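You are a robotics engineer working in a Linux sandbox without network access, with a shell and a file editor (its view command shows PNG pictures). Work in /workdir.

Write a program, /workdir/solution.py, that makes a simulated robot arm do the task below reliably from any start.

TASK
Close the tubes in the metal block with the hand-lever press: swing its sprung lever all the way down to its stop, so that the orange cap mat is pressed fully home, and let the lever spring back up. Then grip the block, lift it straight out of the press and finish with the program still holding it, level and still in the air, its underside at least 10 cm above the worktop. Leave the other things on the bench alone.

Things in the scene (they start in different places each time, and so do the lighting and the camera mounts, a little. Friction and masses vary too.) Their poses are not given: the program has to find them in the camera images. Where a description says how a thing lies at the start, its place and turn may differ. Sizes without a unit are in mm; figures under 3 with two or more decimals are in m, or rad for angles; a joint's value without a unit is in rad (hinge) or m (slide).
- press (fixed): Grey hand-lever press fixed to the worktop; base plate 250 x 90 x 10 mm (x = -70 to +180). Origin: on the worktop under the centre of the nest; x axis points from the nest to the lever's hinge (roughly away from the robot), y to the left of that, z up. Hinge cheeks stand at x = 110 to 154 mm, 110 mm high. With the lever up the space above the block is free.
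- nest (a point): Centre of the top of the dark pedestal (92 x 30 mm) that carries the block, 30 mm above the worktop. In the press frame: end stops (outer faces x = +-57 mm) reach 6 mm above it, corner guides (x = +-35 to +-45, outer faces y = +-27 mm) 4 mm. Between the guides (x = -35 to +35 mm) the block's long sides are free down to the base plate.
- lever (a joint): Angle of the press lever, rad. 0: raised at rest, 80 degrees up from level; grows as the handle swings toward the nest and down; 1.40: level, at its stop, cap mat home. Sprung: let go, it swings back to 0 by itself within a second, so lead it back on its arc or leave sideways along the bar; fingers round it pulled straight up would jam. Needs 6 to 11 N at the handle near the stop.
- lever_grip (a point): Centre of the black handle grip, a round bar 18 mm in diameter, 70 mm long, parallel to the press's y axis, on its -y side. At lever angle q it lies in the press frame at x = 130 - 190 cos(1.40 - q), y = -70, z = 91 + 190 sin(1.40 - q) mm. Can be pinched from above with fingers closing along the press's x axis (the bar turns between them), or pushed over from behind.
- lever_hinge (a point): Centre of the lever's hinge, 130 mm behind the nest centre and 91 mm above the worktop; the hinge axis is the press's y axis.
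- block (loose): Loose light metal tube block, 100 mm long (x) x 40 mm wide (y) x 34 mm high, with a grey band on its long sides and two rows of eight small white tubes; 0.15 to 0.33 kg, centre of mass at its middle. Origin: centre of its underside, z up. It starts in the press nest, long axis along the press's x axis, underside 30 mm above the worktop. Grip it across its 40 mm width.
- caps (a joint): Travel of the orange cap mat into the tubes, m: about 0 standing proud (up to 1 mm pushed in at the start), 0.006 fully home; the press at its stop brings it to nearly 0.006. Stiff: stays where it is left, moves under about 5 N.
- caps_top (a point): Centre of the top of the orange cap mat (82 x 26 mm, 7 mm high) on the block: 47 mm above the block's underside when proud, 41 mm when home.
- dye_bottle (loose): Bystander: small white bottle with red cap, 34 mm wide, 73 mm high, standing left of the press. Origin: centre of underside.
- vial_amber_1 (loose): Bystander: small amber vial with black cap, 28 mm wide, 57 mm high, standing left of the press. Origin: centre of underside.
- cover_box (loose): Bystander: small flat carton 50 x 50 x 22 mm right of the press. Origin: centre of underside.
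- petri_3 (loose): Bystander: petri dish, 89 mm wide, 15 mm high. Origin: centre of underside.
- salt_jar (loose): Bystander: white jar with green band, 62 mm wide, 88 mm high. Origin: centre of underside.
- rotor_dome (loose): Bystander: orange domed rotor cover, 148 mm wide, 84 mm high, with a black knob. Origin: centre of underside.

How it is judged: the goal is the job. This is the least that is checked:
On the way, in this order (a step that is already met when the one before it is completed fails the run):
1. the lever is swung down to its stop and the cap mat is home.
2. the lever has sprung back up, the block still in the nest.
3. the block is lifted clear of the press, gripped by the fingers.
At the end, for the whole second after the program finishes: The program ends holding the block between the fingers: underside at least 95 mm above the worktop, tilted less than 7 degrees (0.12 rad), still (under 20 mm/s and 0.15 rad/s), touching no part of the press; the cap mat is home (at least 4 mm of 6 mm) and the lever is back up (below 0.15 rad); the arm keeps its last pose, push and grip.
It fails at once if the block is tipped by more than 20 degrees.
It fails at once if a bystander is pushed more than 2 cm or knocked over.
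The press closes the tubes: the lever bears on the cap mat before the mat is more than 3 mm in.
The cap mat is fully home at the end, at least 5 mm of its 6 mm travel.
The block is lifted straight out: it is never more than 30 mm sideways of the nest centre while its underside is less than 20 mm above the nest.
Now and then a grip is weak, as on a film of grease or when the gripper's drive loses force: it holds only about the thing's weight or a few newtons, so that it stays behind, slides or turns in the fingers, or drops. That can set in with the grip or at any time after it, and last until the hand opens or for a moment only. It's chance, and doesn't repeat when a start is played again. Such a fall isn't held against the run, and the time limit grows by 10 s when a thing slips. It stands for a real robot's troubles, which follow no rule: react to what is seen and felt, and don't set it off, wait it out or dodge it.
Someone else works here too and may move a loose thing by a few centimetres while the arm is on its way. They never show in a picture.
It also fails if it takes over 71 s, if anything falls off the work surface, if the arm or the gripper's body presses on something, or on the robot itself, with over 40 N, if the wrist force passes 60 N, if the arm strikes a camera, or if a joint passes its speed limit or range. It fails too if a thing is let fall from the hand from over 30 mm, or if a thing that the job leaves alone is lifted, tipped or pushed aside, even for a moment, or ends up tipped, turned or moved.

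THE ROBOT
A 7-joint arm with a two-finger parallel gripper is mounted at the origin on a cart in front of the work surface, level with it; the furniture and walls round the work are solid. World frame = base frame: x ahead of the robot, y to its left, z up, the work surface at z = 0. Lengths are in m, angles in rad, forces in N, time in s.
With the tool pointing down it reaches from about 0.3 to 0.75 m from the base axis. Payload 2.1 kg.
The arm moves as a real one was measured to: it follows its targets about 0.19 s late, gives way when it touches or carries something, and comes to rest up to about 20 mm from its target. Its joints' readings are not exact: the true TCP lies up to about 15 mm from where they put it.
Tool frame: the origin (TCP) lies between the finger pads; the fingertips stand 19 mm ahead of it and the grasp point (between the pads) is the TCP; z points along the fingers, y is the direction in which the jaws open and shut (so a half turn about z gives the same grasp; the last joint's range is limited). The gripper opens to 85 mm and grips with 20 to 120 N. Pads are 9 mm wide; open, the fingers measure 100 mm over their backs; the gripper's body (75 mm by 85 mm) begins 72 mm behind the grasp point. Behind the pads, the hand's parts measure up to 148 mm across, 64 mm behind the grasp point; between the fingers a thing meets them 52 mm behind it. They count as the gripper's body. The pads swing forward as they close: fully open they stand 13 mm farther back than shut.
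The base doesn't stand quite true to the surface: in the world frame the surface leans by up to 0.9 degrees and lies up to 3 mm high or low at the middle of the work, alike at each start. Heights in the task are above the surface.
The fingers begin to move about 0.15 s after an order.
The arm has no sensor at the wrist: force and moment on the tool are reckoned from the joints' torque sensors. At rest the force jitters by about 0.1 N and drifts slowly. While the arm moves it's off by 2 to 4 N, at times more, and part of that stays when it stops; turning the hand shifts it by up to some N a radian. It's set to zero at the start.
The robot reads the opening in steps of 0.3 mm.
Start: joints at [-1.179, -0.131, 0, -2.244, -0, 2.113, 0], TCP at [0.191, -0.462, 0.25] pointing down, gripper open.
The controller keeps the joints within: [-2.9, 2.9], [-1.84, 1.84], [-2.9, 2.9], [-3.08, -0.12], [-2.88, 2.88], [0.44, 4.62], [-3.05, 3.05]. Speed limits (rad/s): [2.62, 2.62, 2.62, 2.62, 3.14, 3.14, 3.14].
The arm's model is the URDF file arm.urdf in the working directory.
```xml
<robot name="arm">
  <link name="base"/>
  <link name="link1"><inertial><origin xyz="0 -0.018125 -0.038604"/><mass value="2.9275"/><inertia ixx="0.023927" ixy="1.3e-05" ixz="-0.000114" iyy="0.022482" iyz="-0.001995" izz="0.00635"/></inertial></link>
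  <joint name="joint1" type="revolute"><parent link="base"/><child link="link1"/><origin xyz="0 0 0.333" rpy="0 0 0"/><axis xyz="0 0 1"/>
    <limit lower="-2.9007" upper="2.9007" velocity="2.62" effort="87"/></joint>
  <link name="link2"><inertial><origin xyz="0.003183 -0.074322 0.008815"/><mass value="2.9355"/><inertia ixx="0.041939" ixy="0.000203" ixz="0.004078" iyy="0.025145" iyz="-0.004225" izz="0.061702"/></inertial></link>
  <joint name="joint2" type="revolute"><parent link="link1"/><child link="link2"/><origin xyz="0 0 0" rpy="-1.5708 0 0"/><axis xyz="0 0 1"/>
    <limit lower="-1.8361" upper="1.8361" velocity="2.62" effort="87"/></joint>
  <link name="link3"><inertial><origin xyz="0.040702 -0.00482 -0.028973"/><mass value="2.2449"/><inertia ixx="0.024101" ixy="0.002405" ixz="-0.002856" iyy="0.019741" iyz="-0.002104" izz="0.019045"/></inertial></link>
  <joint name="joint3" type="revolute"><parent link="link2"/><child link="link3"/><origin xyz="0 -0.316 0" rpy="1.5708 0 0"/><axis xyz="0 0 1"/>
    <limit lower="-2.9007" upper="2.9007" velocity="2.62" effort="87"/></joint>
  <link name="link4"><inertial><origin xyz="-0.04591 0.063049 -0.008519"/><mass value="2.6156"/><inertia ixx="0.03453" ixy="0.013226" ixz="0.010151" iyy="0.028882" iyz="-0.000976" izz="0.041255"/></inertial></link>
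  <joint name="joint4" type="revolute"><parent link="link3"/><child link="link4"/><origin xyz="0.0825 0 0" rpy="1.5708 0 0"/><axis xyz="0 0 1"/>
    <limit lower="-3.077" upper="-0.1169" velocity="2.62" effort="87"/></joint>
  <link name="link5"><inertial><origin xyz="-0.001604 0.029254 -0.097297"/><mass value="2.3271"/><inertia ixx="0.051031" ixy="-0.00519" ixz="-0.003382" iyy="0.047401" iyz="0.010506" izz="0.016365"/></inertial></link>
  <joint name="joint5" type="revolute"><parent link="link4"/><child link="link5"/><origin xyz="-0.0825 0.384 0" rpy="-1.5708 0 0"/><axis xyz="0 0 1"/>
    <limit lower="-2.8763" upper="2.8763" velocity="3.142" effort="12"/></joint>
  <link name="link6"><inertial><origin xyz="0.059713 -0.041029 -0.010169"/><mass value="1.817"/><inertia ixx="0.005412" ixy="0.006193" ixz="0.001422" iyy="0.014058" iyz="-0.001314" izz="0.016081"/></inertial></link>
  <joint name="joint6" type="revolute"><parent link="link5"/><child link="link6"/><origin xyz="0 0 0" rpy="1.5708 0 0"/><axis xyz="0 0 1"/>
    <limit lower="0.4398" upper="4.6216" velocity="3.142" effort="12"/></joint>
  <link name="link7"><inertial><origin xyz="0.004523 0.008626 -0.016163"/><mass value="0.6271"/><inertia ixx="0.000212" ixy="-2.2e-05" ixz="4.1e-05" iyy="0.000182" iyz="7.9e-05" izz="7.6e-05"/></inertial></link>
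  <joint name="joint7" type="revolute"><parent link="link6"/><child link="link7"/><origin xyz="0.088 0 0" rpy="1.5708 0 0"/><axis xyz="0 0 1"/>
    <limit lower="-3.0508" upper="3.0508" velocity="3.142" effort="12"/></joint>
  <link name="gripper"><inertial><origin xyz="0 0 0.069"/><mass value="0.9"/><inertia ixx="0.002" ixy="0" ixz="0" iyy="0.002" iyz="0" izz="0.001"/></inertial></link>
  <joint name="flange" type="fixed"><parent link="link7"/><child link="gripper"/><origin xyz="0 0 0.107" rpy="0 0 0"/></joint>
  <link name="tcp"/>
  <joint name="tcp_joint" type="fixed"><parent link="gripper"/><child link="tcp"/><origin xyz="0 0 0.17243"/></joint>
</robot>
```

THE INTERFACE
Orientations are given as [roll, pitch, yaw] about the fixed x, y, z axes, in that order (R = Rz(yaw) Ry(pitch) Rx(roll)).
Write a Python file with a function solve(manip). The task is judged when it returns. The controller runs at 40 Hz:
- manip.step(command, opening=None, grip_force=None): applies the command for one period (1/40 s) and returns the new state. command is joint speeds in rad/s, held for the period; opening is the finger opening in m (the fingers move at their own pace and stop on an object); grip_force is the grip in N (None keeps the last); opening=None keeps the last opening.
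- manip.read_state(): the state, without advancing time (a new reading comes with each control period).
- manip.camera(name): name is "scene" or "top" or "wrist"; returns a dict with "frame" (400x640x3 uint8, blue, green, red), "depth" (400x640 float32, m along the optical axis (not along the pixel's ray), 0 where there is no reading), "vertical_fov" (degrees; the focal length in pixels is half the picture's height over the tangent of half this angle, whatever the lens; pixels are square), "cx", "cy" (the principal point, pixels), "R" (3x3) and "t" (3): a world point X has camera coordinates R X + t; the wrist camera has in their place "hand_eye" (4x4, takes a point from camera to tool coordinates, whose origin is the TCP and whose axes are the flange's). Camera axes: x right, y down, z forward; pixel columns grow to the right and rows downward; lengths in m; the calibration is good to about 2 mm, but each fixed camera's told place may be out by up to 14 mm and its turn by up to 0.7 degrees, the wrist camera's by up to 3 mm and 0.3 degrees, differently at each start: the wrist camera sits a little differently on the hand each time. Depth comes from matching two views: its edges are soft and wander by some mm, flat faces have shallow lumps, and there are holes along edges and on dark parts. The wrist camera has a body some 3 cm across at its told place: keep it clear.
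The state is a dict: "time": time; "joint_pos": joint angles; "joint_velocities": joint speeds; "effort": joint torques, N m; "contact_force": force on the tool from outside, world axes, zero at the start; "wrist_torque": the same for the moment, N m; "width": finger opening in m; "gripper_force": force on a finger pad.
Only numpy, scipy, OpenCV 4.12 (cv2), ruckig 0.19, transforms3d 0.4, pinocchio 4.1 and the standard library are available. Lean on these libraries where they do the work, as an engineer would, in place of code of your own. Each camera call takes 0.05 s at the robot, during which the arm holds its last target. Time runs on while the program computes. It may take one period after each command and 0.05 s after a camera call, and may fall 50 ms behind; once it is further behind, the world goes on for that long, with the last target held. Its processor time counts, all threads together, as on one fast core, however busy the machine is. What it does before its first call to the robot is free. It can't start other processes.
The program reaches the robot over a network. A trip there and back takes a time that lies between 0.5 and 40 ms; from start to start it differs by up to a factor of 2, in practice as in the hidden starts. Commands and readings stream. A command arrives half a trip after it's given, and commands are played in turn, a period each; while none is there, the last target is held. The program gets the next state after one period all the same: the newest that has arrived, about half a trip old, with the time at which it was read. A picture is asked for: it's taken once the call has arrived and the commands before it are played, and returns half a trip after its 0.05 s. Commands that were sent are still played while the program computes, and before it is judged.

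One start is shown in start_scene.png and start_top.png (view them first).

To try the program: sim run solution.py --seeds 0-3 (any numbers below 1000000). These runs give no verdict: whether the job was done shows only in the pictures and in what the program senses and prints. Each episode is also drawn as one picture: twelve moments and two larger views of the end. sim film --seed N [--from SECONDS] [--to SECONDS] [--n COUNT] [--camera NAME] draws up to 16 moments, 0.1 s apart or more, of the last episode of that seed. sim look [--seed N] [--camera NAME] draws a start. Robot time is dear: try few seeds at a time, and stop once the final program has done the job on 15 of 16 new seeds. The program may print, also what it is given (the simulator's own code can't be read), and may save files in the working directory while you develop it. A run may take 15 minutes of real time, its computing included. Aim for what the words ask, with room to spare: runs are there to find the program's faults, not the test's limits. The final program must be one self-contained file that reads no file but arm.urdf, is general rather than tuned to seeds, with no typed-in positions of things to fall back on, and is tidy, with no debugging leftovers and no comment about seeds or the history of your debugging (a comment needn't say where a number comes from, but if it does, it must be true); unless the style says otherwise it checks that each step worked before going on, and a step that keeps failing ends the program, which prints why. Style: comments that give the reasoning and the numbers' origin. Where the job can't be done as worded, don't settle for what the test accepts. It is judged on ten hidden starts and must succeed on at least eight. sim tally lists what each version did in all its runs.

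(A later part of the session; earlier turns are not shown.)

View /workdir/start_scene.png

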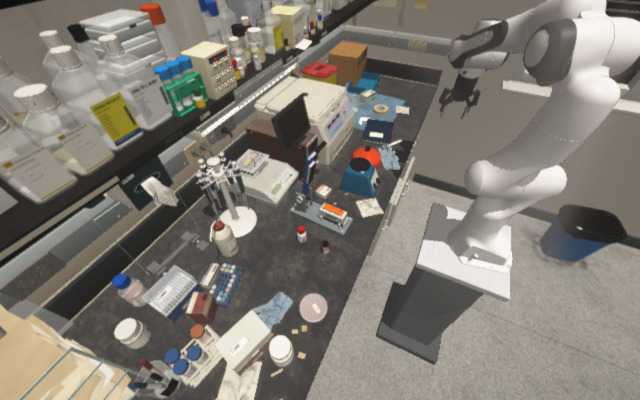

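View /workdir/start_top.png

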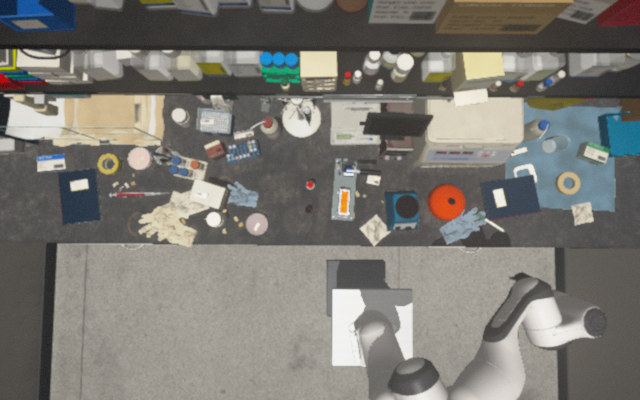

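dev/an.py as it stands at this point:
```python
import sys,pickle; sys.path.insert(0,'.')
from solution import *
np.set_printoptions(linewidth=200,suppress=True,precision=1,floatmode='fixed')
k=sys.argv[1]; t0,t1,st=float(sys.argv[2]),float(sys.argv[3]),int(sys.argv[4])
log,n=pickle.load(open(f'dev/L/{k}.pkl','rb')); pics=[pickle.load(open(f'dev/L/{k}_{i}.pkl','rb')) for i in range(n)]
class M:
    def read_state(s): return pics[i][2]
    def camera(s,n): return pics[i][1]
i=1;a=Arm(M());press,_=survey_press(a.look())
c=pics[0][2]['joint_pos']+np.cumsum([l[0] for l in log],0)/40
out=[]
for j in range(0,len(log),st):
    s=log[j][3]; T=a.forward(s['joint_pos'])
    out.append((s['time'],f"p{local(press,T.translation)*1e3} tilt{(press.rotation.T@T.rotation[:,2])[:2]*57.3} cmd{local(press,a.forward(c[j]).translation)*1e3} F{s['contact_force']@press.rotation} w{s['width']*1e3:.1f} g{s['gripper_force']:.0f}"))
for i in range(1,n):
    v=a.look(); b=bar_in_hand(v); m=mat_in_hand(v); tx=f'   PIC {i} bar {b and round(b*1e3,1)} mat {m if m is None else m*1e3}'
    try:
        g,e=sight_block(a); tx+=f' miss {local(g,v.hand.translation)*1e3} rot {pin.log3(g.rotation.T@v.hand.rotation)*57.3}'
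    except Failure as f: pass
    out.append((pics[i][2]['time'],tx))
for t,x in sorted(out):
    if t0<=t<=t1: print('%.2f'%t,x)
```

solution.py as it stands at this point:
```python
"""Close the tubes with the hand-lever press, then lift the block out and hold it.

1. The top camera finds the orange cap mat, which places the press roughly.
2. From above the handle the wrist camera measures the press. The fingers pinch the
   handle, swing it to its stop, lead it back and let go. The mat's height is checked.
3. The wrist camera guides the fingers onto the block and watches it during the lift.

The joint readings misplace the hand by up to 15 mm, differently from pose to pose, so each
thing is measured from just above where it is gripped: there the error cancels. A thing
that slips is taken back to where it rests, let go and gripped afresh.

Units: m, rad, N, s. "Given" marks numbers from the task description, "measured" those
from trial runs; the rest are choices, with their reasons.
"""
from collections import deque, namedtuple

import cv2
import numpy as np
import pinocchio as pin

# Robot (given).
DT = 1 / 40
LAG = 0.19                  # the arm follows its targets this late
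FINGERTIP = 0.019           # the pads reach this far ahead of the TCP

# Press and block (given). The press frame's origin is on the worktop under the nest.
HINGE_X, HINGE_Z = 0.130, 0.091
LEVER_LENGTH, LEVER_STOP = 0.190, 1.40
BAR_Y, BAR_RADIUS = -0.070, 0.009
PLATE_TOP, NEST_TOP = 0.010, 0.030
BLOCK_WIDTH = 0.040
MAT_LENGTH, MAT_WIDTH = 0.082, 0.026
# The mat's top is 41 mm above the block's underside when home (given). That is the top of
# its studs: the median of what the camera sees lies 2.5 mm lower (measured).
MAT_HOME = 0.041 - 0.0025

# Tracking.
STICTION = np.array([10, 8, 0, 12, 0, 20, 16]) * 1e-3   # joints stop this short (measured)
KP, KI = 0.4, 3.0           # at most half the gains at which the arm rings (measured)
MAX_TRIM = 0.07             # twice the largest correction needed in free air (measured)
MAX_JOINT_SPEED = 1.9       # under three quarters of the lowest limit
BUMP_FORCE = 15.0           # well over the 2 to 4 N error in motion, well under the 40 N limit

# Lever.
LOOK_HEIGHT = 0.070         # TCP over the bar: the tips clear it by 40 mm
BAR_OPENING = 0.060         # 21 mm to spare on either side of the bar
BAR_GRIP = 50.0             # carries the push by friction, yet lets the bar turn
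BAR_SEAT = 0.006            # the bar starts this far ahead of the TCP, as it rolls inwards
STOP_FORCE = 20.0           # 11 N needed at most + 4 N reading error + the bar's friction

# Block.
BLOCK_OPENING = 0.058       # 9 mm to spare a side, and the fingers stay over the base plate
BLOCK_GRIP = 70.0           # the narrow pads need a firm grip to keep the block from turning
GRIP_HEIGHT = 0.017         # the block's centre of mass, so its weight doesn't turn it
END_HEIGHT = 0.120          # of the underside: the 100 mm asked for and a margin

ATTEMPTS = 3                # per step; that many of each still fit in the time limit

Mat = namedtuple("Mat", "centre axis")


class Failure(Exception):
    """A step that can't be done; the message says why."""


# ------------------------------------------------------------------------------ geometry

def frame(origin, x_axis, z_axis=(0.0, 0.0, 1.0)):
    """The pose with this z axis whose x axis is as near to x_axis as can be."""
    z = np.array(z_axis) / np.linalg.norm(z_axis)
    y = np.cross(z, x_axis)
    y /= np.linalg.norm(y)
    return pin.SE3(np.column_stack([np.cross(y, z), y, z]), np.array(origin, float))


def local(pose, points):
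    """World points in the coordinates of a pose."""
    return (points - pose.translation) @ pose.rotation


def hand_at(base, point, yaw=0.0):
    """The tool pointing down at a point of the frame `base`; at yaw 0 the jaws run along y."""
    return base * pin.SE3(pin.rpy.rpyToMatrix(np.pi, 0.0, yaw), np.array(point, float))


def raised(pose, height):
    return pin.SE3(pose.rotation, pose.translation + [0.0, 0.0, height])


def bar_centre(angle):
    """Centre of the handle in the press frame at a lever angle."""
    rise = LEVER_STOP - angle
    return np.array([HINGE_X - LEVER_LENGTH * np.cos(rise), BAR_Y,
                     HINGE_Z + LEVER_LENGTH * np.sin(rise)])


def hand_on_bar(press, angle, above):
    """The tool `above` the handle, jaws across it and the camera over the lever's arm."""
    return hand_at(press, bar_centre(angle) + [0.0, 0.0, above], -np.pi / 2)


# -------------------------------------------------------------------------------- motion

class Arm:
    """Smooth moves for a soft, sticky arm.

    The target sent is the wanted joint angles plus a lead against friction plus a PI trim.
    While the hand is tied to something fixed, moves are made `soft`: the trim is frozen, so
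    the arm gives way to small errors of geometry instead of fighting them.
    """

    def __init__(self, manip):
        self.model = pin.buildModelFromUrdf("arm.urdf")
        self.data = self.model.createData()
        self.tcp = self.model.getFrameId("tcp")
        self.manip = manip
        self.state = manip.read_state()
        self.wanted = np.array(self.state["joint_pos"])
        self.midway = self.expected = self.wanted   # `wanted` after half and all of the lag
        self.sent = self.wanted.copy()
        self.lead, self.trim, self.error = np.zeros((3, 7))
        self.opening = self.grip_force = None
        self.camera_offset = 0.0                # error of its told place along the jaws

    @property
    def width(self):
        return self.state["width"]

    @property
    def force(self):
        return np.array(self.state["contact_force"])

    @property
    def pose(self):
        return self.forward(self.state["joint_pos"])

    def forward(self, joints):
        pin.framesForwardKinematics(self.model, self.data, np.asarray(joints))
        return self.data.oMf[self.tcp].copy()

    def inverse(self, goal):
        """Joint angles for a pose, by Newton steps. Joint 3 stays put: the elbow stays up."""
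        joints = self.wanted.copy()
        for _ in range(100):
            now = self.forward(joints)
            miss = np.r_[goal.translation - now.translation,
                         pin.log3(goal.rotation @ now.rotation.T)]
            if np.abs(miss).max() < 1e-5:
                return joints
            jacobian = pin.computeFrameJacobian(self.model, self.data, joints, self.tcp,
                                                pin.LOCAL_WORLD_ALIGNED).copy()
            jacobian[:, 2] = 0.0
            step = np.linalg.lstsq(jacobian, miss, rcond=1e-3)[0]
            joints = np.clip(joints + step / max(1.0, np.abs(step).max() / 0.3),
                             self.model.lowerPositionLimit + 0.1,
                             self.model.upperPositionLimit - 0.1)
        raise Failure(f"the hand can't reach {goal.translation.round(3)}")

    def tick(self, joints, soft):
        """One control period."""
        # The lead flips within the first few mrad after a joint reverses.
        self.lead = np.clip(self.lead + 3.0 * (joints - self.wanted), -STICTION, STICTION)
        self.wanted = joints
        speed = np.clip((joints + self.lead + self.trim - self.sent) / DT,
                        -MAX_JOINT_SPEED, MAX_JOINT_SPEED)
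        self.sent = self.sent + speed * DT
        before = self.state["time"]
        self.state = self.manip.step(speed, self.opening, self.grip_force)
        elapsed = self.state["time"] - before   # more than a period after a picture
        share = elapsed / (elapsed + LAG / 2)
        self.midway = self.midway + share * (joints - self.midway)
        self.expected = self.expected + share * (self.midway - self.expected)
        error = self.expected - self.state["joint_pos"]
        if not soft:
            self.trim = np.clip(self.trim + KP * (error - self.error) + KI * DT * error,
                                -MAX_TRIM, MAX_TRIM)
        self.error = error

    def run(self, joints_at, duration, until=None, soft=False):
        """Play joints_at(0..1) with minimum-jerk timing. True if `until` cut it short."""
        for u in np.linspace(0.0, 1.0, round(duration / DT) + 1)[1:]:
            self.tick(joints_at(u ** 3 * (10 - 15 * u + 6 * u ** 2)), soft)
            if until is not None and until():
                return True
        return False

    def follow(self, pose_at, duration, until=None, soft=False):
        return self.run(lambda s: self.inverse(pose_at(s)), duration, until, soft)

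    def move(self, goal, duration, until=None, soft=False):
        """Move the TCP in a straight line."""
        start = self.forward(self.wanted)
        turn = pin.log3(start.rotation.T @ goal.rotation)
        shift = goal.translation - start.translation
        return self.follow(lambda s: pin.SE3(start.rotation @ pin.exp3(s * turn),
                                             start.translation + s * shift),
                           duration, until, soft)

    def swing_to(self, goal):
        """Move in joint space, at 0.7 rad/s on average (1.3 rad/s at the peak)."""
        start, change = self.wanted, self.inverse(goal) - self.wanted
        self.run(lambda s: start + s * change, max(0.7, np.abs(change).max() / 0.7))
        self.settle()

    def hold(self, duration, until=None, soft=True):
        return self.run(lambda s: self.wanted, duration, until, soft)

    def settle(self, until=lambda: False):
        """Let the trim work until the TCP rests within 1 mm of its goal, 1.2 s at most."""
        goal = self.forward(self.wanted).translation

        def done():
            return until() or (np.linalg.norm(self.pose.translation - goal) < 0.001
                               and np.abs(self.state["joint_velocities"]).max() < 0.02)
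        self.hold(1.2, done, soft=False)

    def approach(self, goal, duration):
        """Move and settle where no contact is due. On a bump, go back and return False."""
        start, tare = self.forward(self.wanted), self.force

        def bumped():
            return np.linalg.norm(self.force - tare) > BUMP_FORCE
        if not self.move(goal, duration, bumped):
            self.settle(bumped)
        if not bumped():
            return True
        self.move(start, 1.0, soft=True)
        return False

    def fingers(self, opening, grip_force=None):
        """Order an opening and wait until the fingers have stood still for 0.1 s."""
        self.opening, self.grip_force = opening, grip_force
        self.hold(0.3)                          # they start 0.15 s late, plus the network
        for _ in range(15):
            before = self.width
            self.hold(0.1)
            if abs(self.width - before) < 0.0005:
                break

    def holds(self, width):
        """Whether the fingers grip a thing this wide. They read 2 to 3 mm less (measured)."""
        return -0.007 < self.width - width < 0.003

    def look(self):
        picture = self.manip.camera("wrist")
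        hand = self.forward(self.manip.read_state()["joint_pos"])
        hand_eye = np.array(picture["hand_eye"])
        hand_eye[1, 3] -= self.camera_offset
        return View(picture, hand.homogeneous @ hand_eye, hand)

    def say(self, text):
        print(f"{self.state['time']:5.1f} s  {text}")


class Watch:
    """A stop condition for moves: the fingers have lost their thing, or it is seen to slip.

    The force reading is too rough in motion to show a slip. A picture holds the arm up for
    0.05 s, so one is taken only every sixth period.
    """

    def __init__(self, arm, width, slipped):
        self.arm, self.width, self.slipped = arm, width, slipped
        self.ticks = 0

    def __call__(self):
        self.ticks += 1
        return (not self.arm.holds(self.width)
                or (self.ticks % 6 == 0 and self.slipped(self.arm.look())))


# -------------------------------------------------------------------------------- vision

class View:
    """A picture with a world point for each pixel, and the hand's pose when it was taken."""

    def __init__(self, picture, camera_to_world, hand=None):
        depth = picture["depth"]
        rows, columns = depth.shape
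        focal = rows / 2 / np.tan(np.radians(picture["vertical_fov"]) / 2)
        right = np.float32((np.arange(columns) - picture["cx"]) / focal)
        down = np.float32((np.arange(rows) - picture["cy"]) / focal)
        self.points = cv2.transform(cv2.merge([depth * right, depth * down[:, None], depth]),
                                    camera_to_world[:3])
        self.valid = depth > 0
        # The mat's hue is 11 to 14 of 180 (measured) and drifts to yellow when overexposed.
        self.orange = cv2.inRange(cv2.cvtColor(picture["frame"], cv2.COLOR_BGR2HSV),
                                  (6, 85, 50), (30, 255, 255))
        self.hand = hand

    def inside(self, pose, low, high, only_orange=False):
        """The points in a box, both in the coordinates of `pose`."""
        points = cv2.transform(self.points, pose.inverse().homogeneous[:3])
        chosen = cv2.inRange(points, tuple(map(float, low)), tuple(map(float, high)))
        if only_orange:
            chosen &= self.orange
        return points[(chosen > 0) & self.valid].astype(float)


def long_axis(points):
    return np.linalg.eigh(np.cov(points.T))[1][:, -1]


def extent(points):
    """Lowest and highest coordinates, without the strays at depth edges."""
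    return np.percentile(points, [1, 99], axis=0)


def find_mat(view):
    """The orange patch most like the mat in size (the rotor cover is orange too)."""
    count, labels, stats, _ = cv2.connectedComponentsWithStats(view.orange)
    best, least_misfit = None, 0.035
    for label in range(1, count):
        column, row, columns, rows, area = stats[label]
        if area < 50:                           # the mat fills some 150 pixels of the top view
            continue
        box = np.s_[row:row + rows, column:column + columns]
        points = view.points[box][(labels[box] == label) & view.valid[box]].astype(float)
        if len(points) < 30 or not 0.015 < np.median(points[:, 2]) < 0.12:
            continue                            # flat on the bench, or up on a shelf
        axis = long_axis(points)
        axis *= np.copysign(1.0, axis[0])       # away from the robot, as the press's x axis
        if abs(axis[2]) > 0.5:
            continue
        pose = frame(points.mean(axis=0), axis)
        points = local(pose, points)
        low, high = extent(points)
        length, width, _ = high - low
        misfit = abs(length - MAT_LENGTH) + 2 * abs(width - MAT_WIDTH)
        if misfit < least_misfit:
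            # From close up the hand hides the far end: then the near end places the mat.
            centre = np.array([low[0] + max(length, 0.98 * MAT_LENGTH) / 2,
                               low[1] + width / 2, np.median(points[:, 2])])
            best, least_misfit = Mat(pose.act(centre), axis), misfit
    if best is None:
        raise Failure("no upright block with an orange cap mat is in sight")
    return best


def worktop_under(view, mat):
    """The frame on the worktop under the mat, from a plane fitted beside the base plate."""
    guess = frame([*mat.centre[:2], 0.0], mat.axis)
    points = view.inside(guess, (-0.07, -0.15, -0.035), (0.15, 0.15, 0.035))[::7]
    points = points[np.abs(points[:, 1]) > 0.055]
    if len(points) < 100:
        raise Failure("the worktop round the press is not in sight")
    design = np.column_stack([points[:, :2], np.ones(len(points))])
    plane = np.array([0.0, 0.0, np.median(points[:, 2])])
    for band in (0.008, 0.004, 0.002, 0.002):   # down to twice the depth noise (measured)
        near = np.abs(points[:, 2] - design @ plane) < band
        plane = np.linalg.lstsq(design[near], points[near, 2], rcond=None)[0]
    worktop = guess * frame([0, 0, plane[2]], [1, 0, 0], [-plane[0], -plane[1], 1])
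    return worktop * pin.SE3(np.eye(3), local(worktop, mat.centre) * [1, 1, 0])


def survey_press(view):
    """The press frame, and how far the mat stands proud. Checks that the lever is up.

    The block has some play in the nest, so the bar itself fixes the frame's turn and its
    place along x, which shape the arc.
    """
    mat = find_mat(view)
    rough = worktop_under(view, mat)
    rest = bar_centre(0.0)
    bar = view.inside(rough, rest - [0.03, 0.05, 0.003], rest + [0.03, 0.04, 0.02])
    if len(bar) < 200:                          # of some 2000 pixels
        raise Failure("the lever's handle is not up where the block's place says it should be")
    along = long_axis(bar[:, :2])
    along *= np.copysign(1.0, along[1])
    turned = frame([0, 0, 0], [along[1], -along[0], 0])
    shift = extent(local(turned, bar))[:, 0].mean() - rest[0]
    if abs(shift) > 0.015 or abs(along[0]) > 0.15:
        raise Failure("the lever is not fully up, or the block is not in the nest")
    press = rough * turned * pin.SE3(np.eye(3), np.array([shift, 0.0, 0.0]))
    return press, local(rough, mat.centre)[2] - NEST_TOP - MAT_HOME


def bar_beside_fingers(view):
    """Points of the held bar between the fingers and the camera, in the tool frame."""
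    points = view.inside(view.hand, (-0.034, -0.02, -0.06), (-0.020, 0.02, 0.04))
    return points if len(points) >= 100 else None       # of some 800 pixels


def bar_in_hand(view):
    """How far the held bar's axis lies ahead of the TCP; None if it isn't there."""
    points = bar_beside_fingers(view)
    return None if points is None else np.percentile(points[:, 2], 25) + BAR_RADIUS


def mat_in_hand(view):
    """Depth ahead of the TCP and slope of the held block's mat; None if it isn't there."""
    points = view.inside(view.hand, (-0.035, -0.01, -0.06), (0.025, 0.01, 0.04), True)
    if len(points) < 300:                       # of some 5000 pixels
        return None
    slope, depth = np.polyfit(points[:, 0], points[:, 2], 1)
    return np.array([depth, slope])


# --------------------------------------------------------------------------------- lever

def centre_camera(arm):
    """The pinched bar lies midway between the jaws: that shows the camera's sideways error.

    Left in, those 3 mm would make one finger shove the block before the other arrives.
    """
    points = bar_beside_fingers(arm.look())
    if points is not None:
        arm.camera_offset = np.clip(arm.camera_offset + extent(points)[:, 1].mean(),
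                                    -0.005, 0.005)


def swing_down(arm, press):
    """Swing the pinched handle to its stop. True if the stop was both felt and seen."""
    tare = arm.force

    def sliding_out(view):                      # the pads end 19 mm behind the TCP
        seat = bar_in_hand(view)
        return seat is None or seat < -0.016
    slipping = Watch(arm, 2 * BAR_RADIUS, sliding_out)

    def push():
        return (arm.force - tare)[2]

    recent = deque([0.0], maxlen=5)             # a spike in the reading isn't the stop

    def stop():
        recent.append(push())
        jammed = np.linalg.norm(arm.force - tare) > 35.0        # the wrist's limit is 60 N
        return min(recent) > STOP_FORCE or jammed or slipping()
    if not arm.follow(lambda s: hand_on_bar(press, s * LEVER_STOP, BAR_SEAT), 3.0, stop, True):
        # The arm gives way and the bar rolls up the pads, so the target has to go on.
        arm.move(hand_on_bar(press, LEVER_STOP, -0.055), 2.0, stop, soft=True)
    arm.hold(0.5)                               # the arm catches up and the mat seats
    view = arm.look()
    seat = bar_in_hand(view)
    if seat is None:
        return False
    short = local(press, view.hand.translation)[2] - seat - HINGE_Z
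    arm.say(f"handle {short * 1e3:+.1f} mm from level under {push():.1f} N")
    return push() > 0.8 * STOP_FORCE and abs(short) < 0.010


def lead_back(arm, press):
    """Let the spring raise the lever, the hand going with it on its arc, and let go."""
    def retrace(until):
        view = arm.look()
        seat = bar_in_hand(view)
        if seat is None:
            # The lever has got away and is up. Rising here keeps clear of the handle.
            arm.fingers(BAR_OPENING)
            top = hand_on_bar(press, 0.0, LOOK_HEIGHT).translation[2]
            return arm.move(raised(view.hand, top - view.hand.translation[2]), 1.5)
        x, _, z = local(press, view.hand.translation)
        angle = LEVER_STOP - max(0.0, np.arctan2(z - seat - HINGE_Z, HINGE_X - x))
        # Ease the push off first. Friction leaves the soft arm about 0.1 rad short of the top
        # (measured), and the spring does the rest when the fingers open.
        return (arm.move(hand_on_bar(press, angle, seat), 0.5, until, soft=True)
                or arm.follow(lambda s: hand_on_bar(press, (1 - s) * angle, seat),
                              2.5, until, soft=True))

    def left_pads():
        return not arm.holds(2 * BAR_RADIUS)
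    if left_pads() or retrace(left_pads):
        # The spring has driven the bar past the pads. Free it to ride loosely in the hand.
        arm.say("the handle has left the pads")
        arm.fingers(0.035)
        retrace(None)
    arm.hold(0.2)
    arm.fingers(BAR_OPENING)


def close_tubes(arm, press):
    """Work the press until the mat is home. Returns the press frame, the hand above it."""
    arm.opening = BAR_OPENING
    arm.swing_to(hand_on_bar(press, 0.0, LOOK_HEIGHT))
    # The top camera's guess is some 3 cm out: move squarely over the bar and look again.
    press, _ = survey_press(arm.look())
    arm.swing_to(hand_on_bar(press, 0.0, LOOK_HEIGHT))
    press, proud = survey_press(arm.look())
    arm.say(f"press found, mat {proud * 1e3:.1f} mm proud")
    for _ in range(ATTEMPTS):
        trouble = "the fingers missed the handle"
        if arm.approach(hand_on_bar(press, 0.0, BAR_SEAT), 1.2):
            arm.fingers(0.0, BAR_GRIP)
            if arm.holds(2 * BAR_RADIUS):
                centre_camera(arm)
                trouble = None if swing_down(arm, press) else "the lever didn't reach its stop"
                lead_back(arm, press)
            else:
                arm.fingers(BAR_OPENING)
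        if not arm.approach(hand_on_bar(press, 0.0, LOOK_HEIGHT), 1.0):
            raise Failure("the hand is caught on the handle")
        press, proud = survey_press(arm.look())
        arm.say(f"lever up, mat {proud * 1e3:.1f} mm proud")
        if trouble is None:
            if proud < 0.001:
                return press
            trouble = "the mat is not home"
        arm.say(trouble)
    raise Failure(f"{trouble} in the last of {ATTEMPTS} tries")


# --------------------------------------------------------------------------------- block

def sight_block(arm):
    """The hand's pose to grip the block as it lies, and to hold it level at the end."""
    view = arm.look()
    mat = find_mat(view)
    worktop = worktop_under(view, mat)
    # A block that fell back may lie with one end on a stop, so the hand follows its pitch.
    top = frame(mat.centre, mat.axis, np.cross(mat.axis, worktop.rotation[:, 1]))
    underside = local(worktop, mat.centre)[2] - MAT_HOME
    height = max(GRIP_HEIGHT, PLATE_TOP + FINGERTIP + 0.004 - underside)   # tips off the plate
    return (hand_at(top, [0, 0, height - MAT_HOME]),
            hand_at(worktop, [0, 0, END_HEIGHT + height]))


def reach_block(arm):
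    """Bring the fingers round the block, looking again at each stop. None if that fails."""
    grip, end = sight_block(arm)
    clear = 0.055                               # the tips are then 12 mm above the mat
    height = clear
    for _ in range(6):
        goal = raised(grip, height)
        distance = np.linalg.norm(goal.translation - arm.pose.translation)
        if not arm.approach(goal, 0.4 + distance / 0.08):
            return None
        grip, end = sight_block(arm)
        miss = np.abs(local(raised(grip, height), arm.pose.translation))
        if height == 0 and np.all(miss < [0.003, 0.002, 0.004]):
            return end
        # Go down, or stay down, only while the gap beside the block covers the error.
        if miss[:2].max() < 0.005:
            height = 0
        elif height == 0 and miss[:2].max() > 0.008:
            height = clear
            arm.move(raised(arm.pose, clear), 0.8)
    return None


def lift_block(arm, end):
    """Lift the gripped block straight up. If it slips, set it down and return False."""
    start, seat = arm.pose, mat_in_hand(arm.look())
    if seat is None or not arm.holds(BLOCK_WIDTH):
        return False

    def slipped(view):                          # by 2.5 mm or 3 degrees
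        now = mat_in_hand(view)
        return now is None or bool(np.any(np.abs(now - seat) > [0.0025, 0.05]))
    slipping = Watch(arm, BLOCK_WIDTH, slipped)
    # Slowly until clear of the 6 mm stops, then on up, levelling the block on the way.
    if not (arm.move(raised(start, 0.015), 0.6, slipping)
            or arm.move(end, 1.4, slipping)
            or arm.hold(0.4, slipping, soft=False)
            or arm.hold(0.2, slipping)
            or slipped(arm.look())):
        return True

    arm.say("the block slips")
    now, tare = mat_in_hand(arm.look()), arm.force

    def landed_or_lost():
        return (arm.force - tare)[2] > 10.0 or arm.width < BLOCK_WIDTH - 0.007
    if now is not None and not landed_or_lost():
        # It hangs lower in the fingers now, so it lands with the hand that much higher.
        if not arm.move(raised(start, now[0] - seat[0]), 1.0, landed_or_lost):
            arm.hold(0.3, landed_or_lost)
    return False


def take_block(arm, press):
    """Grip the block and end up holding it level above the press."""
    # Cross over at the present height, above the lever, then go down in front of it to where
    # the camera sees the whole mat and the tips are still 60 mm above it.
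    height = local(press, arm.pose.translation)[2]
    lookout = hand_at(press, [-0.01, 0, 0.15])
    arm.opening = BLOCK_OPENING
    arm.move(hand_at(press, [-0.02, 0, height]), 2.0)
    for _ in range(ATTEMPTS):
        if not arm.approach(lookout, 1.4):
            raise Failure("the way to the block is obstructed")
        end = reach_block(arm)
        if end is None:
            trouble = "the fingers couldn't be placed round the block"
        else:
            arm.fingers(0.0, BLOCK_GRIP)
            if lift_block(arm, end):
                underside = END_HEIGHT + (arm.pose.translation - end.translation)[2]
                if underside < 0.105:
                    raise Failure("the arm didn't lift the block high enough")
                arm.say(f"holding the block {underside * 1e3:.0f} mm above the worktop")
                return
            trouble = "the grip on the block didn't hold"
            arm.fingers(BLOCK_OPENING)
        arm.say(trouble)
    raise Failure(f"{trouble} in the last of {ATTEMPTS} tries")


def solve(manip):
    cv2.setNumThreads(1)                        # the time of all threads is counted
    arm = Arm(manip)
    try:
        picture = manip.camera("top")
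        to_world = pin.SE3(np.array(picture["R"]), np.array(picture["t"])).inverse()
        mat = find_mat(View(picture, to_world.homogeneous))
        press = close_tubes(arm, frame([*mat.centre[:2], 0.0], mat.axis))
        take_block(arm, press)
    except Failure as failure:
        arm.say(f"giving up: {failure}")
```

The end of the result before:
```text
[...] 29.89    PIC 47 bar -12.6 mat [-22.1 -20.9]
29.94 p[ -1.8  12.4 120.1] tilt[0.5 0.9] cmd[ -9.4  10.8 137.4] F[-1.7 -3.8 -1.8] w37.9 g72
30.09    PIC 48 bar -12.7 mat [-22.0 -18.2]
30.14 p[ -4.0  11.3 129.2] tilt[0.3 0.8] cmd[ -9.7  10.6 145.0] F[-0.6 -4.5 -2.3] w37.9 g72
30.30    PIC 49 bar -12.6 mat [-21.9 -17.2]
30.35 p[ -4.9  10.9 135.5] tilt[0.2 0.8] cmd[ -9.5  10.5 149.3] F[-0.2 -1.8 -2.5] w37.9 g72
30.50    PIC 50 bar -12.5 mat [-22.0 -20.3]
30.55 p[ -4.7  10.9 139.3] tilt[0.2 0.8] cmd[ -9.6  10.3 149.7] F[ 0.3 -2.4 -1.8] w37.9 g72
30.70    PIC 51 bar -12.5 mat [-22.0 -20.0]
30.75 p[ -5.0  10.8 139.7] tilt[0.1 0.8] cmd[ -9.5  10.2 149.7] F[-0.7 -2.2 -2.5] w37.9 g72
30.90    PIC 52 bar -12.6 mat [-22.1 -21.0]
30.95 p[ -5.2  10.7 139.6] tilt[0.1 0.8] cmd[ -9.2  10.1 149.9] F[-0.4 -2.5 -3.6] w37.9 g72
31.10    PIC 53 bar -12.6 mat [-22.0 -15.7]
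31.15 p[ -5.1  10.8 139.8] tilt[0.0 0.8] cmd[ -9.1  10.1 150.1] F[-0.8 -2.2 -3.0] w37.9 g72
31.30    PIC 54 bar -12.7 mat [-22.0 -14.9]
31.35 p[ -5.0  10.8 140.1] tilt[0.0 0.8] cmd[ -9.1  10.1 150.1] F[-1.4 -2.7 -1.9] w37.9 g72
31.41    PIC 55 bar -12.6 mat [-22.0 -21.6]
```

```bash
cd /workdir; python3 - <<'E'
s=open('solution.py').read()
def r(a,b):
    global s
    assert s.count(a)==1,a
    s=s.replace(a,b)
r("lies 2.5 mm lower","lies 2.3 mm lower"); r("0.041 - 0.0025","0.041 - 0.0023")
r("""    if not arm.follow(lambda s: hand_on_bar(press, s * LEVER_STOP, BAR_SEAT), 3.0, stop, True):
        # The arm gives way and the bar rolls up the pads, so the target has to go on.
        arm.move(hand_on_bar(press, LEVER_STOP, -0.055), 2.0, stop, soft=True)
""","""
    # The arm gives way and the bar rolls up the pads, together by about 30 mm at the stop
    # (measured). Half of that is allowed for on the arc. Then the target creeps on down, at
    # most as far as makes some 30 N of push.
    def arc(s):
        return hand_on_bar(press, s * LEVER_STOP, BAR_SEAT - 0.015 * s ** 3)
    if not arm.follow(arc, 3.0, stop, soft=True):
        arm.move(hand_on_bar(press, LEVER_STOP, -0.055), 3.0, stop, soft=True)
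""")
r("STOP_FORCE = 20.0           # 11 N needed at most + 4 N reading error + the bar's friction","STOP_FORCE = 18.0           # 11 N needed at most + 4 N reading error + the bar's friction")
open('solution.py','w').write(s)
E
cat > dev/inj.py <<'E'

class _Inj:
    """PLAN: {nth closing: (delay, opening, duration)}"""
    def __init__(s,m): s.m=m; s.n=0; s.closed=False; s.t=0; s.t0=0
    def step(s,v,opening=None,grip_force=None):
        c=opening==0.0
        if c and not s.closed: s.n+=1; s.t0=s.t
        s.closed=c
        if c and s.n in PLAN:
            d,o,T=PLAN[s.n]
            if d<s.t-s.t0<d+T: opening=o; grip_force=20
        st=s.m.step(v,opening,grip_force); s.t=st['time']; return st
    def read_state(s): return s.m.read_state()
    def camera(s,n): return s.m.camera(n)
_s2=solve
def solve(m): _s2(_Inj(m))
E
rm dev/L/*
(cat solution.py dev/rec.py dev/inj.py; echo "PLAN={1:(2.5,.018,99),3:(2.3,.0398,99)}") > dev/run.py; sim run dev/run.py --seeds 6
(cat solution.py dev/rec.py dev/inj.py; echo "PLAN={1:(5.5,.022,.5),3:(2.6,.043,.4)}") > dev/run.py; sim run dev/run.py --seeds 7
```

```text
seed 6: ran (45.46 s, 0.18 s of it while the program computed)
  peaks (forces smoothed over 0.04 s; joint_speed as a share of its limit): {'wrist_N': 21.4, 'joint_speed': 0.41}
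  printed:
      5.2 s  press found, mat 5.3 mm proud
     11.1 s  handle +81.5 mm from level under 0.3 N
     16.8 s  lever up, mat 5.3 mm proud
     16.8 s  the lever didn't reach its stop
     25.6 s  handle +1.0 mm from level under 22.1 N
     31.7 s  lever up, mat -0.3 mm proud
     43.9 s  holding the block 120 mm above the worktop
    log 7450
seed 6 drawn, picture: /workdir/pics/film_12_6.png
1 run
seed 7: stopped at 14.51 s: the arm or the gripper's body pressed on something with over 40 N (gripper body on lever_c5) (14.51 s)
  peaks (forces smoothed over 0.04 s; joint_speed as a share of its limit): {'wrist_N': 13.99, 'joint_speed': 0.41}
  printed:
      6.5 s  press found, mat 6.2 mm proud
    log 51673
seed 7 drawn, picture: /workdir/pics/film_13_7.png
1 run
```

```bash
cd /workdir; python3 dev/an.py 51673 12.5 15 1; python3 dev/an.py 7450 9.5 16 8;  python3 dev/an.py 7450 41.5 46 8; sim film --seed 7 --from 13.4 --to 14.5 --n 9 --camera wrist
```

```text
12.51 p[-68.5 -61.6 108.2] tilt[1.2 0.9] cmd[-69.4 -67.3  84.1] F[-4.6 -3.0 12.7] w14.8 g61
12.57    PIC 21 bar 0.8 mat None
12.59 p[-68.7 -61.6 106.0] tilt[1.1 0.9] cmd[-69.4 -67.3  83.6] F[-5.2 -2.0 12.7] w14.8 g61
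12.62 p[-68.8 -61.6 105.6] tilt[1.1 0.9] cmd[-69.3 -67.4  83.1] F[-4.1 -0.1 13.2] w14.8 g61
12.64 p[-68.8 -61.6 105.2] tilt[1.1 0.9] cmd[-69.3 -67.4  82.7] F[-4.0 -0.0 13.7] w14.8 g61
12.67 p[-68.8 -61.6 105.0] tilt[1.1 0.9] cmd[-69.3 -67.4  82.3] F[-3.5  0.2 13.7] w14.8 g61
12.69 p[-68.8 -61.6 104.8] tilt[1.1 0.9] cmd[-69.2 -67.4  82.1] F[-4.1  0.7 13.9] w14.8 g61
12.72 p[-68.8 -61.5 104.7] tilt[1.1 0.9] cmd[-69.2 -67.4  81.9] F[-4.0  0.4 14.5] w14.8 g61
12.77    PIC 22 bar 0.8 mat None
12.79 p[-68.9 -61.5 104.3] tilt[1.1 0.9] cmd[-69.2 -67.4  81.7] F[-3.7 -0.1 14.2] w14.8 g61
12.82 p[-68.9 -61.5 104.3] tilt[1.1 0.9] cmd[-69.2 -67.4  81.6] F[-3.4 -0.7 13.7] w14.8 g61
12.84 p[-68.9 -61.5 104.2] tilt[1.1 0.9] cmd[-69.2 -67.4  81.6] F[-3.6 -0.3 13.7] w14.8 g61
12.87 p[-68.9 -61.5 104.1] tilt[1.1 1.0] cmd[-69.2 -67.5  81.5] F[-3.6 -0.2 13.5] w14.8 g61
12.89 p[-68.9 -61.5 104.1] tilt[1.1 1.0] cmd[-69.2 -67.5  81.5] F[-3.2 -0.1 14.0] w14.8 g61
12.92 p[-68.9 -61.5 104.0] tilt[1.1 1.0] cmd[-69.2 -67.5  81.5] F[-3.7 -0.2 13.8] w14.8 g61
12.97    PIC 23 bar 0.7 mat None
12.99 p[-68.9 -61.5 103.9] tilt[1.1 1.0] cmd[-69.2 -67.5  81.5] F[-4.1 -0.5 14.0] w14.8 g61
13.02 p[-68.9 -61.5 103.9] tilt[1.1 1.0] cmd[-69.2 -67.5  81.5] F[-4.1 -0.7 14.1] w14.8 g61
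13.04 p[-68.9 -61.5 103.9] tilt[1.1 1.0] cmd[-69.2 -67.5  81.5] F[-4.1 -0.6 14.1] w14.8 g61
13.07 p[-68.9 -61.5 103.9] tilt[1.1 1.0] cmd[-69.2 -67.5  81.5] F[-4.1 -0.6 14.2] w14.8 g61
13.09 p[-68.9 -61.5 103.9] tilt[1.1 1.0] cmd[-69.2 -67.5  81.5] F[-4.2 -0.6 14.3] w14.8 g61
13.12 p[-68.9 -61.5 103.9] tilt[1.1 1.0] cmd[-69.2 -67.5  81.5] F[-4.2 -0.6 14.2] w14.8 g61
13.17    PIC 24 bar 0.7 mat None
13.19 p[-68.9 -61.5 103.9] tilt[1.1 1.0] cmd[-69.2 -67.5  81.4] F[-4.0 -0.6 14.3] w14.8 g61
13.22 p[-68.9 -61.5 103.9] tilt[1.1 1.0] cmd[-69.2 -67.5  81.4] F[-4.0 -0.6 14.3] w14.8 g61
13.24 p[-68.9 -61.5 103.9] tilt[1.1 1.0] cmd[-69.2 -67.5  81.3] F[-4.0 -0.6 14.3] w14.8 g61
13.27 p[-68.9 -61.5 103.9] tilt[1.1 1.0] cmd[-69.2 -67.5  81.3] F[-4.0 -0.7 14.3] w14.8 g61
13.29 p[-68.9 -61.5 103.9] tilt[1.1 1.0] cmd[-69.2 -67.5  81.2] F[-4.0 -0.6 14.3] w14.8 g61
13.32 p[-68.9 -61.5 103.9] tilt[1.1 1.0] cmd[-69.1 -67.5  81.1] F[-3.9 -0.7 14.3] w14.8 g61
13.37    PIC 25 bar 0.8 mat None
13.39 p[-68.9 -61.5 103.9] tilt[1.1 1.0] cmd[-69.1 -67.5  81.0] F[-4.2 -0.8 14.2] w14.8 g61
13.42 p[-68.9 -61.5 103.9] tilt[1.1 1.0] cmd[-69.1 -67.5  80.9] F[-3.8 -0.7 14.3] w14.8 g61
13.44 p[-68.9 -61.5 103.8] tilt[1.1 1.0] cmd[-69.1 -67.5  80.8] F[-3.9 -0.8 14.6] w14.8 g61
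13.47 p[-68.9 -61.5 103.8] tilt[1.1 1.0] cmd[-69.1 -67.5  80.6] F[-3.7 -0.9 14.6] w14.8 g61
13.49 p[-68.9 -61.5 103.8] tilt[1.1 1.0] cmd[-69.1 -67.5  80.5] F[-3.7 -0.7 14.8] w14.8 g61
13.52 p[-68.9 -61.5 103.7] tilt[1.1 1.0] cmd[-69.1 -67.5  80.3] F[-3.7 -1.1 14.7] w14.8 g61
13.57    PIC 26 bar 0.9 mat None
13.60 p[-69.0 -61.5 103.5] tilt[1.1 1.0] cmd[-69.0 -67.5  80.1] F[-3.4 -1.4 14.2] w14.8 g61
13.62 p[-69.0 -61.5 103.4] tilt[1.1 1.0] cmd[-69.0 -67.6  79.9] F[-3.8 -1.4 14.7] w14.8 g62
13.65 p[-69.0 -61.5 103.4] tilt[1.1 1.0] cmd[-69.0 -67.6  79.7] F[-3.9 -1.8 15.0] w14.8 g61
13.68 p[-69.0 -61.5 103.3] tilt[1.1 1.0] cmd[-69.0 -67.6  79.4] F[-3.6 -1.8 14.5] w14.8 g61
13.70 p[-69.0 -61.5 103.2] tilt[1.1 1.0] cmd[-68.9 -67.6  79.2] F[-3.9 -2.1 14.0] w14.8 g61
13.72 p[-69.0 -61.5 103.1] tilt[1.1 1.0] cmd[-68.9 -67.6  78.9] F[-4.6 -2.4 13.8] w14.8 g61
13.78    PIC 27 bar 0.7 mat None
13.80 p[-69.0 -61.5 102.7] tilt[1.1 1.0] cmd[-68.9 -67.6  78.6] F[-3.9 -2.0 13.8] w14.8 g62
13.82 p[-69.0 -61.5 102.5] tilt[1.1 1.0] cmd[-68.9 -67.7  78.3] F[-3.6 -1.7 14.2] w14.8 g62
13.85 p[-69.1 -61.5 102.3] tilt[1.1 1.0] cmd[-68.8 -67.7  77.9] F[-3.8 -2.1 14.1] w15.1 g62
13.88 p[-69.1 -61.5 102.1] tilt[1.1 1.0] cmd[-68.8 -67.7  77.6] F[-3.3 -2.5 14.1] w14.8 g62
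13.90 p[-69.1 -61.5 101.9] tilt[1.1 1.0] cmd[-68.7 -67.7  77.2] F[-4.8 -2.9 13.4] w15.1 g62
13.93 p[-69.1 -61.5 101.6] tilt[1.1 1.0] cmd[-68.7 -67.7  76.8] F[-4.3 -3.5 12.5] w14.8 g62
13.97    PIC 28 bar 0.6 mat None
14.00 p[-69.4 -61.8 100.1] tilt[1.1 1.0] cmd[-68.7 -67.8  76.4] F[ 0.6 -0.5  1.8] w20.6 g0
14.03 p[-69.0 -62.2  98.7] tilt[1.1 0.9] cmd[-68.6 -67.8  76.0] F[4.8 0.8 3.3] w21.8 g1
14.05 p[-68.1 -62.6  97.2] tilt[1.1 0.9] cmd[-68.6 -67.8  76.0] F[ 2.3 -2.6 -0.3] w22.0 g0
14.07 p[-67.1 -63.1  95.4] tilt[1.1 0.9] cmd[-68.6 -67.8  76.0] F[ 4.1 -1.0  2.1] w22.0 g1
14.10 p[-65.7 -63.5  93.7] tilt[1.1 0.9] cmd[-68.6 -67.8  76.0] F[ 5.7 -1.3  3.3] w22.0 g0
14.12 p[-64.1 -64.1  91.8] tilt[1.1 0.9] cmd[-68.6 -67.8  76.0] F[ 5.6 -2.0  1.2] w22.0 g0
14.15 p[-62.5 -64.8  90.0] tilt[1.1 0.9] cmd[-68.6 -67.8  76.0] F[ 7.5 -3.5  2.7] w22.0 g0
14.18 p[-61.0 -65.6  88.2] tilt[1.1 0.9] cmd[-68.6 -67.8  76.0] F[ 0.2 -3.3  5.8] w22.0 g0
14.20 p[-60.3 -66.4  86.5] tilt[1.0 0.8] cmd[-68.6 -67.8  76.0] F[-0.8 -3.0  4.8] w22.0 g0
14.22 p[-60.3 -67.0  85.1] tilt[1.0 0.7] cmd[-68.6 -67.8  76.0] F[-0.8 -2.5  4.8] w22.0 g0
14.25 p[-60.6 -67.3  84.0] tilt[0.9 0.6] cmd[-68.6 -67.8  76.0] F[ 0.7 -1.8  5.4] w22.0 g0
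14.28 p[-61.0 -67.4  83.2] tilt[0.9 0.5] cmd[-68.6 -67.8  76.0] F[ 0.7 -1.2  5.9] w22.0 g0
14.30 p[-61.4 -67.4  82.5] tilt[0.9 0.5] cmd[-68.6 -67.8  76.0] F[ 1.0 -1.7  5.4] w22.0 g0
14.32 p[-61.6 -67.5  82.1] tilt[0.8 0.4] cmd[-68.6 -67.8  76.0] F[ 2.6 -2.4  5.5] w22.0 g0
14.35 p[-61.8 -67.5  81.9] tilt[0.8 0.4] cmd[-68.6 -67.8  76.0] F[ 2.5 -2.5  4.3] w22.0 g0
14.38 p[-61.9 -67.5  81.8] tilt[0.8 0.4] cmd[-68.6 -67.8  76.0] F[ 2.3 -3.2  3.4] w22.0 g0
14.40 p[-62.0 -67.5  81.8] tilt[0.8 0.4] cmd[-68.6 -67.8  76.0] F[ 2.3 -3.6  4.1] w22.0 g0
14.43 p[-62.0 -67.5  81.8] tilt[0.8 0.4] cmd[-68.6 -67.8  76.0] F[ 1.9 -3.4  4.2] w22.0 g0
14.45 p[-62.0 -67.5  81.8] tilt[0.8 0.4] cmd[-68.6 -67.8  76.0] F[ 2.5 -3.2  3.6] w22.0 g0
14.47 p[-62.0 -67.5  81.8] tilt[0.8 0.4] cmd[-68.6 -67.8  76.0] F[ 2.1 -3.6  4.4] w19.5 g0
14.50 p[-62.0 -67.5  81.8] tilt[0.8 0.4] cmd[-68.6 -67.8  76.0] F[-6.3 -2.7  7.1] w16.2 g0
9.55    PIC 12 bar 8.8 mat None miss [  46.1   72.1 -217.4] rot [ 2.9  2.2 89.5]
9.70 p[ 24.4 -67.0 259.1] tilt[3.1 0.8] cmd[-18.0 -65.6 222.2] F[ 4.5 -4.1 10.0] w14.8 g52
9.75    PIC 13 bar 8.3 mat None miss [  78.6   72.0 -189.9] rot [-10.3 -11.2  89.1]
9.96    PIC 14 bar 1.2 mat None
10.01 p[-12.2 -64.5 217.3] tilt[2.0 0.3] cmd[-37.6 -66.2 190.9] F[ 3.9 -0.4  3.3] w18.1 g1
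10.16    PIC 15 bar -8.0 mat None
10.26 p[-30.8 -66.4 186.0] tilt[1.6 0.1] cmd[-52.3 -67.4 156.6] F[3.0 0.1 0.3] w18.1 g1
10.36    PIC 16 bar -15.7 mat None
10.51 p[-42.3 -67.6 158.0] tilt[1.4 0.2] cmd[-60.3 -67.5 129.1] F[ 3.9 -0.8  2.6] w18.1 g2
10.56    PIC 17 bar -24.0 mat None
10.76 p[-49.1 -68.5 136.3] tilt[1.1 0.1] cmd[-60.3 -67.5 129.1] F[ 1.7 -2.1  2.6] w18.1 g2
10.96 p[-49.7 -68.6 134.4] tilt[1.0 0.0] cmd[-60.3 -67.5 129.1] F[ 3.4 -1.9  3.1] w18.1 g2
11.12    PIC 18 bar -37.7 mat None
11.17    PIC 19 bar -37.8 mat None
11.27 p[-49.6 -68.6 134.4] tilt[1.0 0.0] cmd[-56.9 -67.0 131.1] F[ 4.4 -2.1  3.4] w18.1 g2
11.47 p[-46.8 -67.7 136.0] tilt[1.3 0.3] cmd[-39.0 -68.5 138.1] F[ 2.3 -0.4  2.8] w18.1 g1
11.67 p[-35.3 -68.1 142.3] tilt[2.0 0.9] cmd[-36.3 -69.5 137.7] F[ 6.1 -2.4  3.1] w18.1 g0
11.87 p[-30.7 -69.1 142.2] tilt[2.0 0.9] cmd[-36.9 -70.5 139.1] F[ 4.1 -2.4  0.4] w18.1 g0
12.07 p[-30.5 -69.0 141.5] tilt[2.0 0.8] cmd[-36.4 -72.2 148.2] F[ 3.2 -2.1  1.3] w18.1 g0
12.27 p[-27.3 -68.9 145.1] tilt[2.0 0.8] cmd[-31.3 -72.5 158.4] F[ 5.4 -3.3  0.8] w18.1 g0
12.47 p[-19.8 -69.5 153.7] tilt[1.9 0.6] cmd[-21.9 -72.8 173.8] F[ 5.5 -1.5  0.2] w18.1 g0
12.67 p[-10.1 -69.9 168.5] tilt[1.9 0.5] cmd[ -8.5 -73.9 188.7] F[ 3.3 -2.4 -1.7] w18.1 g0
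12.87 p[  1.3 -72.2 185.5] tilt[1.7 0.1] cmd[  9.7 -74.7 203.5] F[ 2.6  0.8 -1.0] w18.1 g0
13.07 p[ 19.0 -74.4 201.2] tilt[1.9 0.1] cmd[ 31.9 -74.9 219.7] F[ 7.3  0.3 -6.4] w18.1 g3
13.27 p[ 39.2 -76.3 213.8] tilt[ 1.6 -0.2] cmd[ 54.3 -75.0 231.7] F[ 3.4 -2.7 -4.5] w18.1 g2
13.47 p[ 59.6 -77.7 227.1] tilt[ 1.6 -0.4] cmd[ 73.7 -75.1 239.2] F[ 2.7 -2.0 -2.4] w18.1 g1
13.67 p[ 77.8 -78.2 236.2] tilt[ 1.6 -0.5] cmd[ 87.9 -75.2 243.2] F[ 2.3 -2.5  0.9] w18.1 g1
13.87 p[ 91.5 -78.0 240.8] tilt[ 1.6 -0.5] cmd[ 95.8 -75.2 244.9] F[ 4.3 -3.5 -1.6] w18.1 g1
14.07 p[ 98.1 -77.0 242.2] tilt[ 1.4 -0.7] cmd[ 98.2 -75.2 245.3] F[ 0.6 -1.1 -0.3] w18.1 g0
14.27 p[ 98.7 -76.7 242.5] tilt[ 1.2 -0.8] cmd[ 98.4 -75.2 245.4] F[-0.4 -1.1 -0.9] w18.1 g0
14.47 p[ 98.7 -76.7 242.5] tilt[ 1.2 -0.8] cmd[ 98.4 -75.2 245.4] F[-0.3 -0.7 -0.6] w18.1 g0
14.67 p[ 99.2 -76.4 243.0] tilt[ 1.3 -0.8] cmd[ 98.4 -75.2 245.4] F[ 0.9 -1.7  0.6] w38.8 g0
14.87 p[ 99.6 -76.2 243.4] tilt[ 1.3 -0.8] cmd[ 98.4 -75.2 245.4] F[ 0.6 -1.6  1.8] w60.0 g0
15.07 p[ 99.6 -76.2 243.4] tilt[ 1.3 -0.8] cmd[ 98.1 -73.8 247.0] F[ 1.0 -1.6  1.5] w60.0 g0
15.27 p[100.1 -74.6 246.4] tilt[ 1.2 -0.5] cmd[ 96.7 -69.7 270.4] F[ 0.1 -1.9 -2.1] w60.0 g0
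15.47 p[101.5 -71.9 265.2] tilt[ 0.5 -0.3] cmd[ 92.1 -67.2 306.3] F[ 0.8 -1.9 -2.3] w60.0 g0
15.67 p[ 99.5 -69.1 301.1] tilt[ 0.1 -0.2] cmd[ 89.2 -65.8 340.8] F[ 0.6 -1.4 -1.0] w60.0 g0
15.87 p[ 95.6 -67.3 338.4] tilt[0.4 0.1] cmd[ 90.7 -66.8 350.2] F[ 1.2 -1.7  1.1] w60.0 g0
41.65    PIC 62 bar -12.2 mat [-21.9 -19.6] miss [ 1.8 -0.3 -1.0] rot [-0.1 -0.8 -0.2]
41.70 p[-0.0 13.5 65.6] tilt[0.1 0.5] cmd[-7.1 10.4 83.4] F[-4.6 -1.6 -2.9] w37.7 g72
41.86    PIC 63 bar -12.2 mat [-21.9 -18.1] miss [ 1.9 -0.3 -0.9] rot [-0.2 -0.8 -0.2]
41.96 p[-0.3 13.2 73.6] tilt[0.2 0.5] cmd[ -7.3  13.0 103.4] F[-4.3 -1.3 -4.2] w37.7 g72
42.06    PIC 64 bar -12.1 mat [-21.8 -15.7] miss [ 1.9 -0.4 -1.0] rot [-0.1 -0.7 -0.2]
42.21 p[-0.1 14.6 94.3] tilt[0.5 0.8] cmd[ -8.2  15.3 124.0] F[-5.2 -2.1 -4.2] w37.7 g72
42.26    PIC 65 bar -12.1 mat [-21.9 -19.8]
42.46    PIC 66 bar -12.3 mat [-21.9 -14.8]
42.51 p[ -3.1  14.7 117.2] tilt[0.4 0.8] cmd[-10.6  14.0 137.3] F[-4.0 -1.3 -3.5] w39.9 g6
42.67    PIC 67 bar -12.7 mat [-22.3 -21.0]
42.77 p[ -4.9  13.5 128.6] tilt[0.2 0.7] cmd[-10.7  13.5 147.7] F[-3.7 -0.1 -3.1] w39.9 g6
42.87    PIC 68 bar -12.8 mat [-22.5 -22.5]
43.02 p[ -5.0  13.4 136.4] tilt[0.1 0.8] cmd[-10.2  12.5 150.1] F[-3.3 -1.5 -2.2] w39.9 g6
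43.07    PIC 69 bar -12.6 mat [-22.3 -16.3]
43.27    PIC 70 bar -12.5 mat [-22.3 -17.1]
43.32 p[ -5.5  13.0 138.1] tilt[0.1 0.7] cmd[ -9.1  11.5 150.0] F[-3.2 -1.6 -2.4] w39.9 g6
43.48    PIC 71 bar -12.7 mat [-22.5 -25.2]
43.58 p[ -5.0  12.2 138.0] tilt[0.0 0.7] cmd[ -8.3  10.9 150.3] F[-3.8 -1.4 -3.0] w39.9 g6
43.67    PIC 72 bar -12.6 mat [-22.3 -14.9]
43.83 p[ -4.5  11.7 138.1] tilt[0.0 0.7] cmd[ -8.1  10.8 150.4] F[-4.2 -0.3 -2.0] w39.9 g6
43.88    PIC 73 bar -12.6 mat [-22.3 -20.7]
43.98    PIC 74 bar -12.6 mat [-22.4 -23.0]
picture: /workdir/pics/part_0_7.png
```

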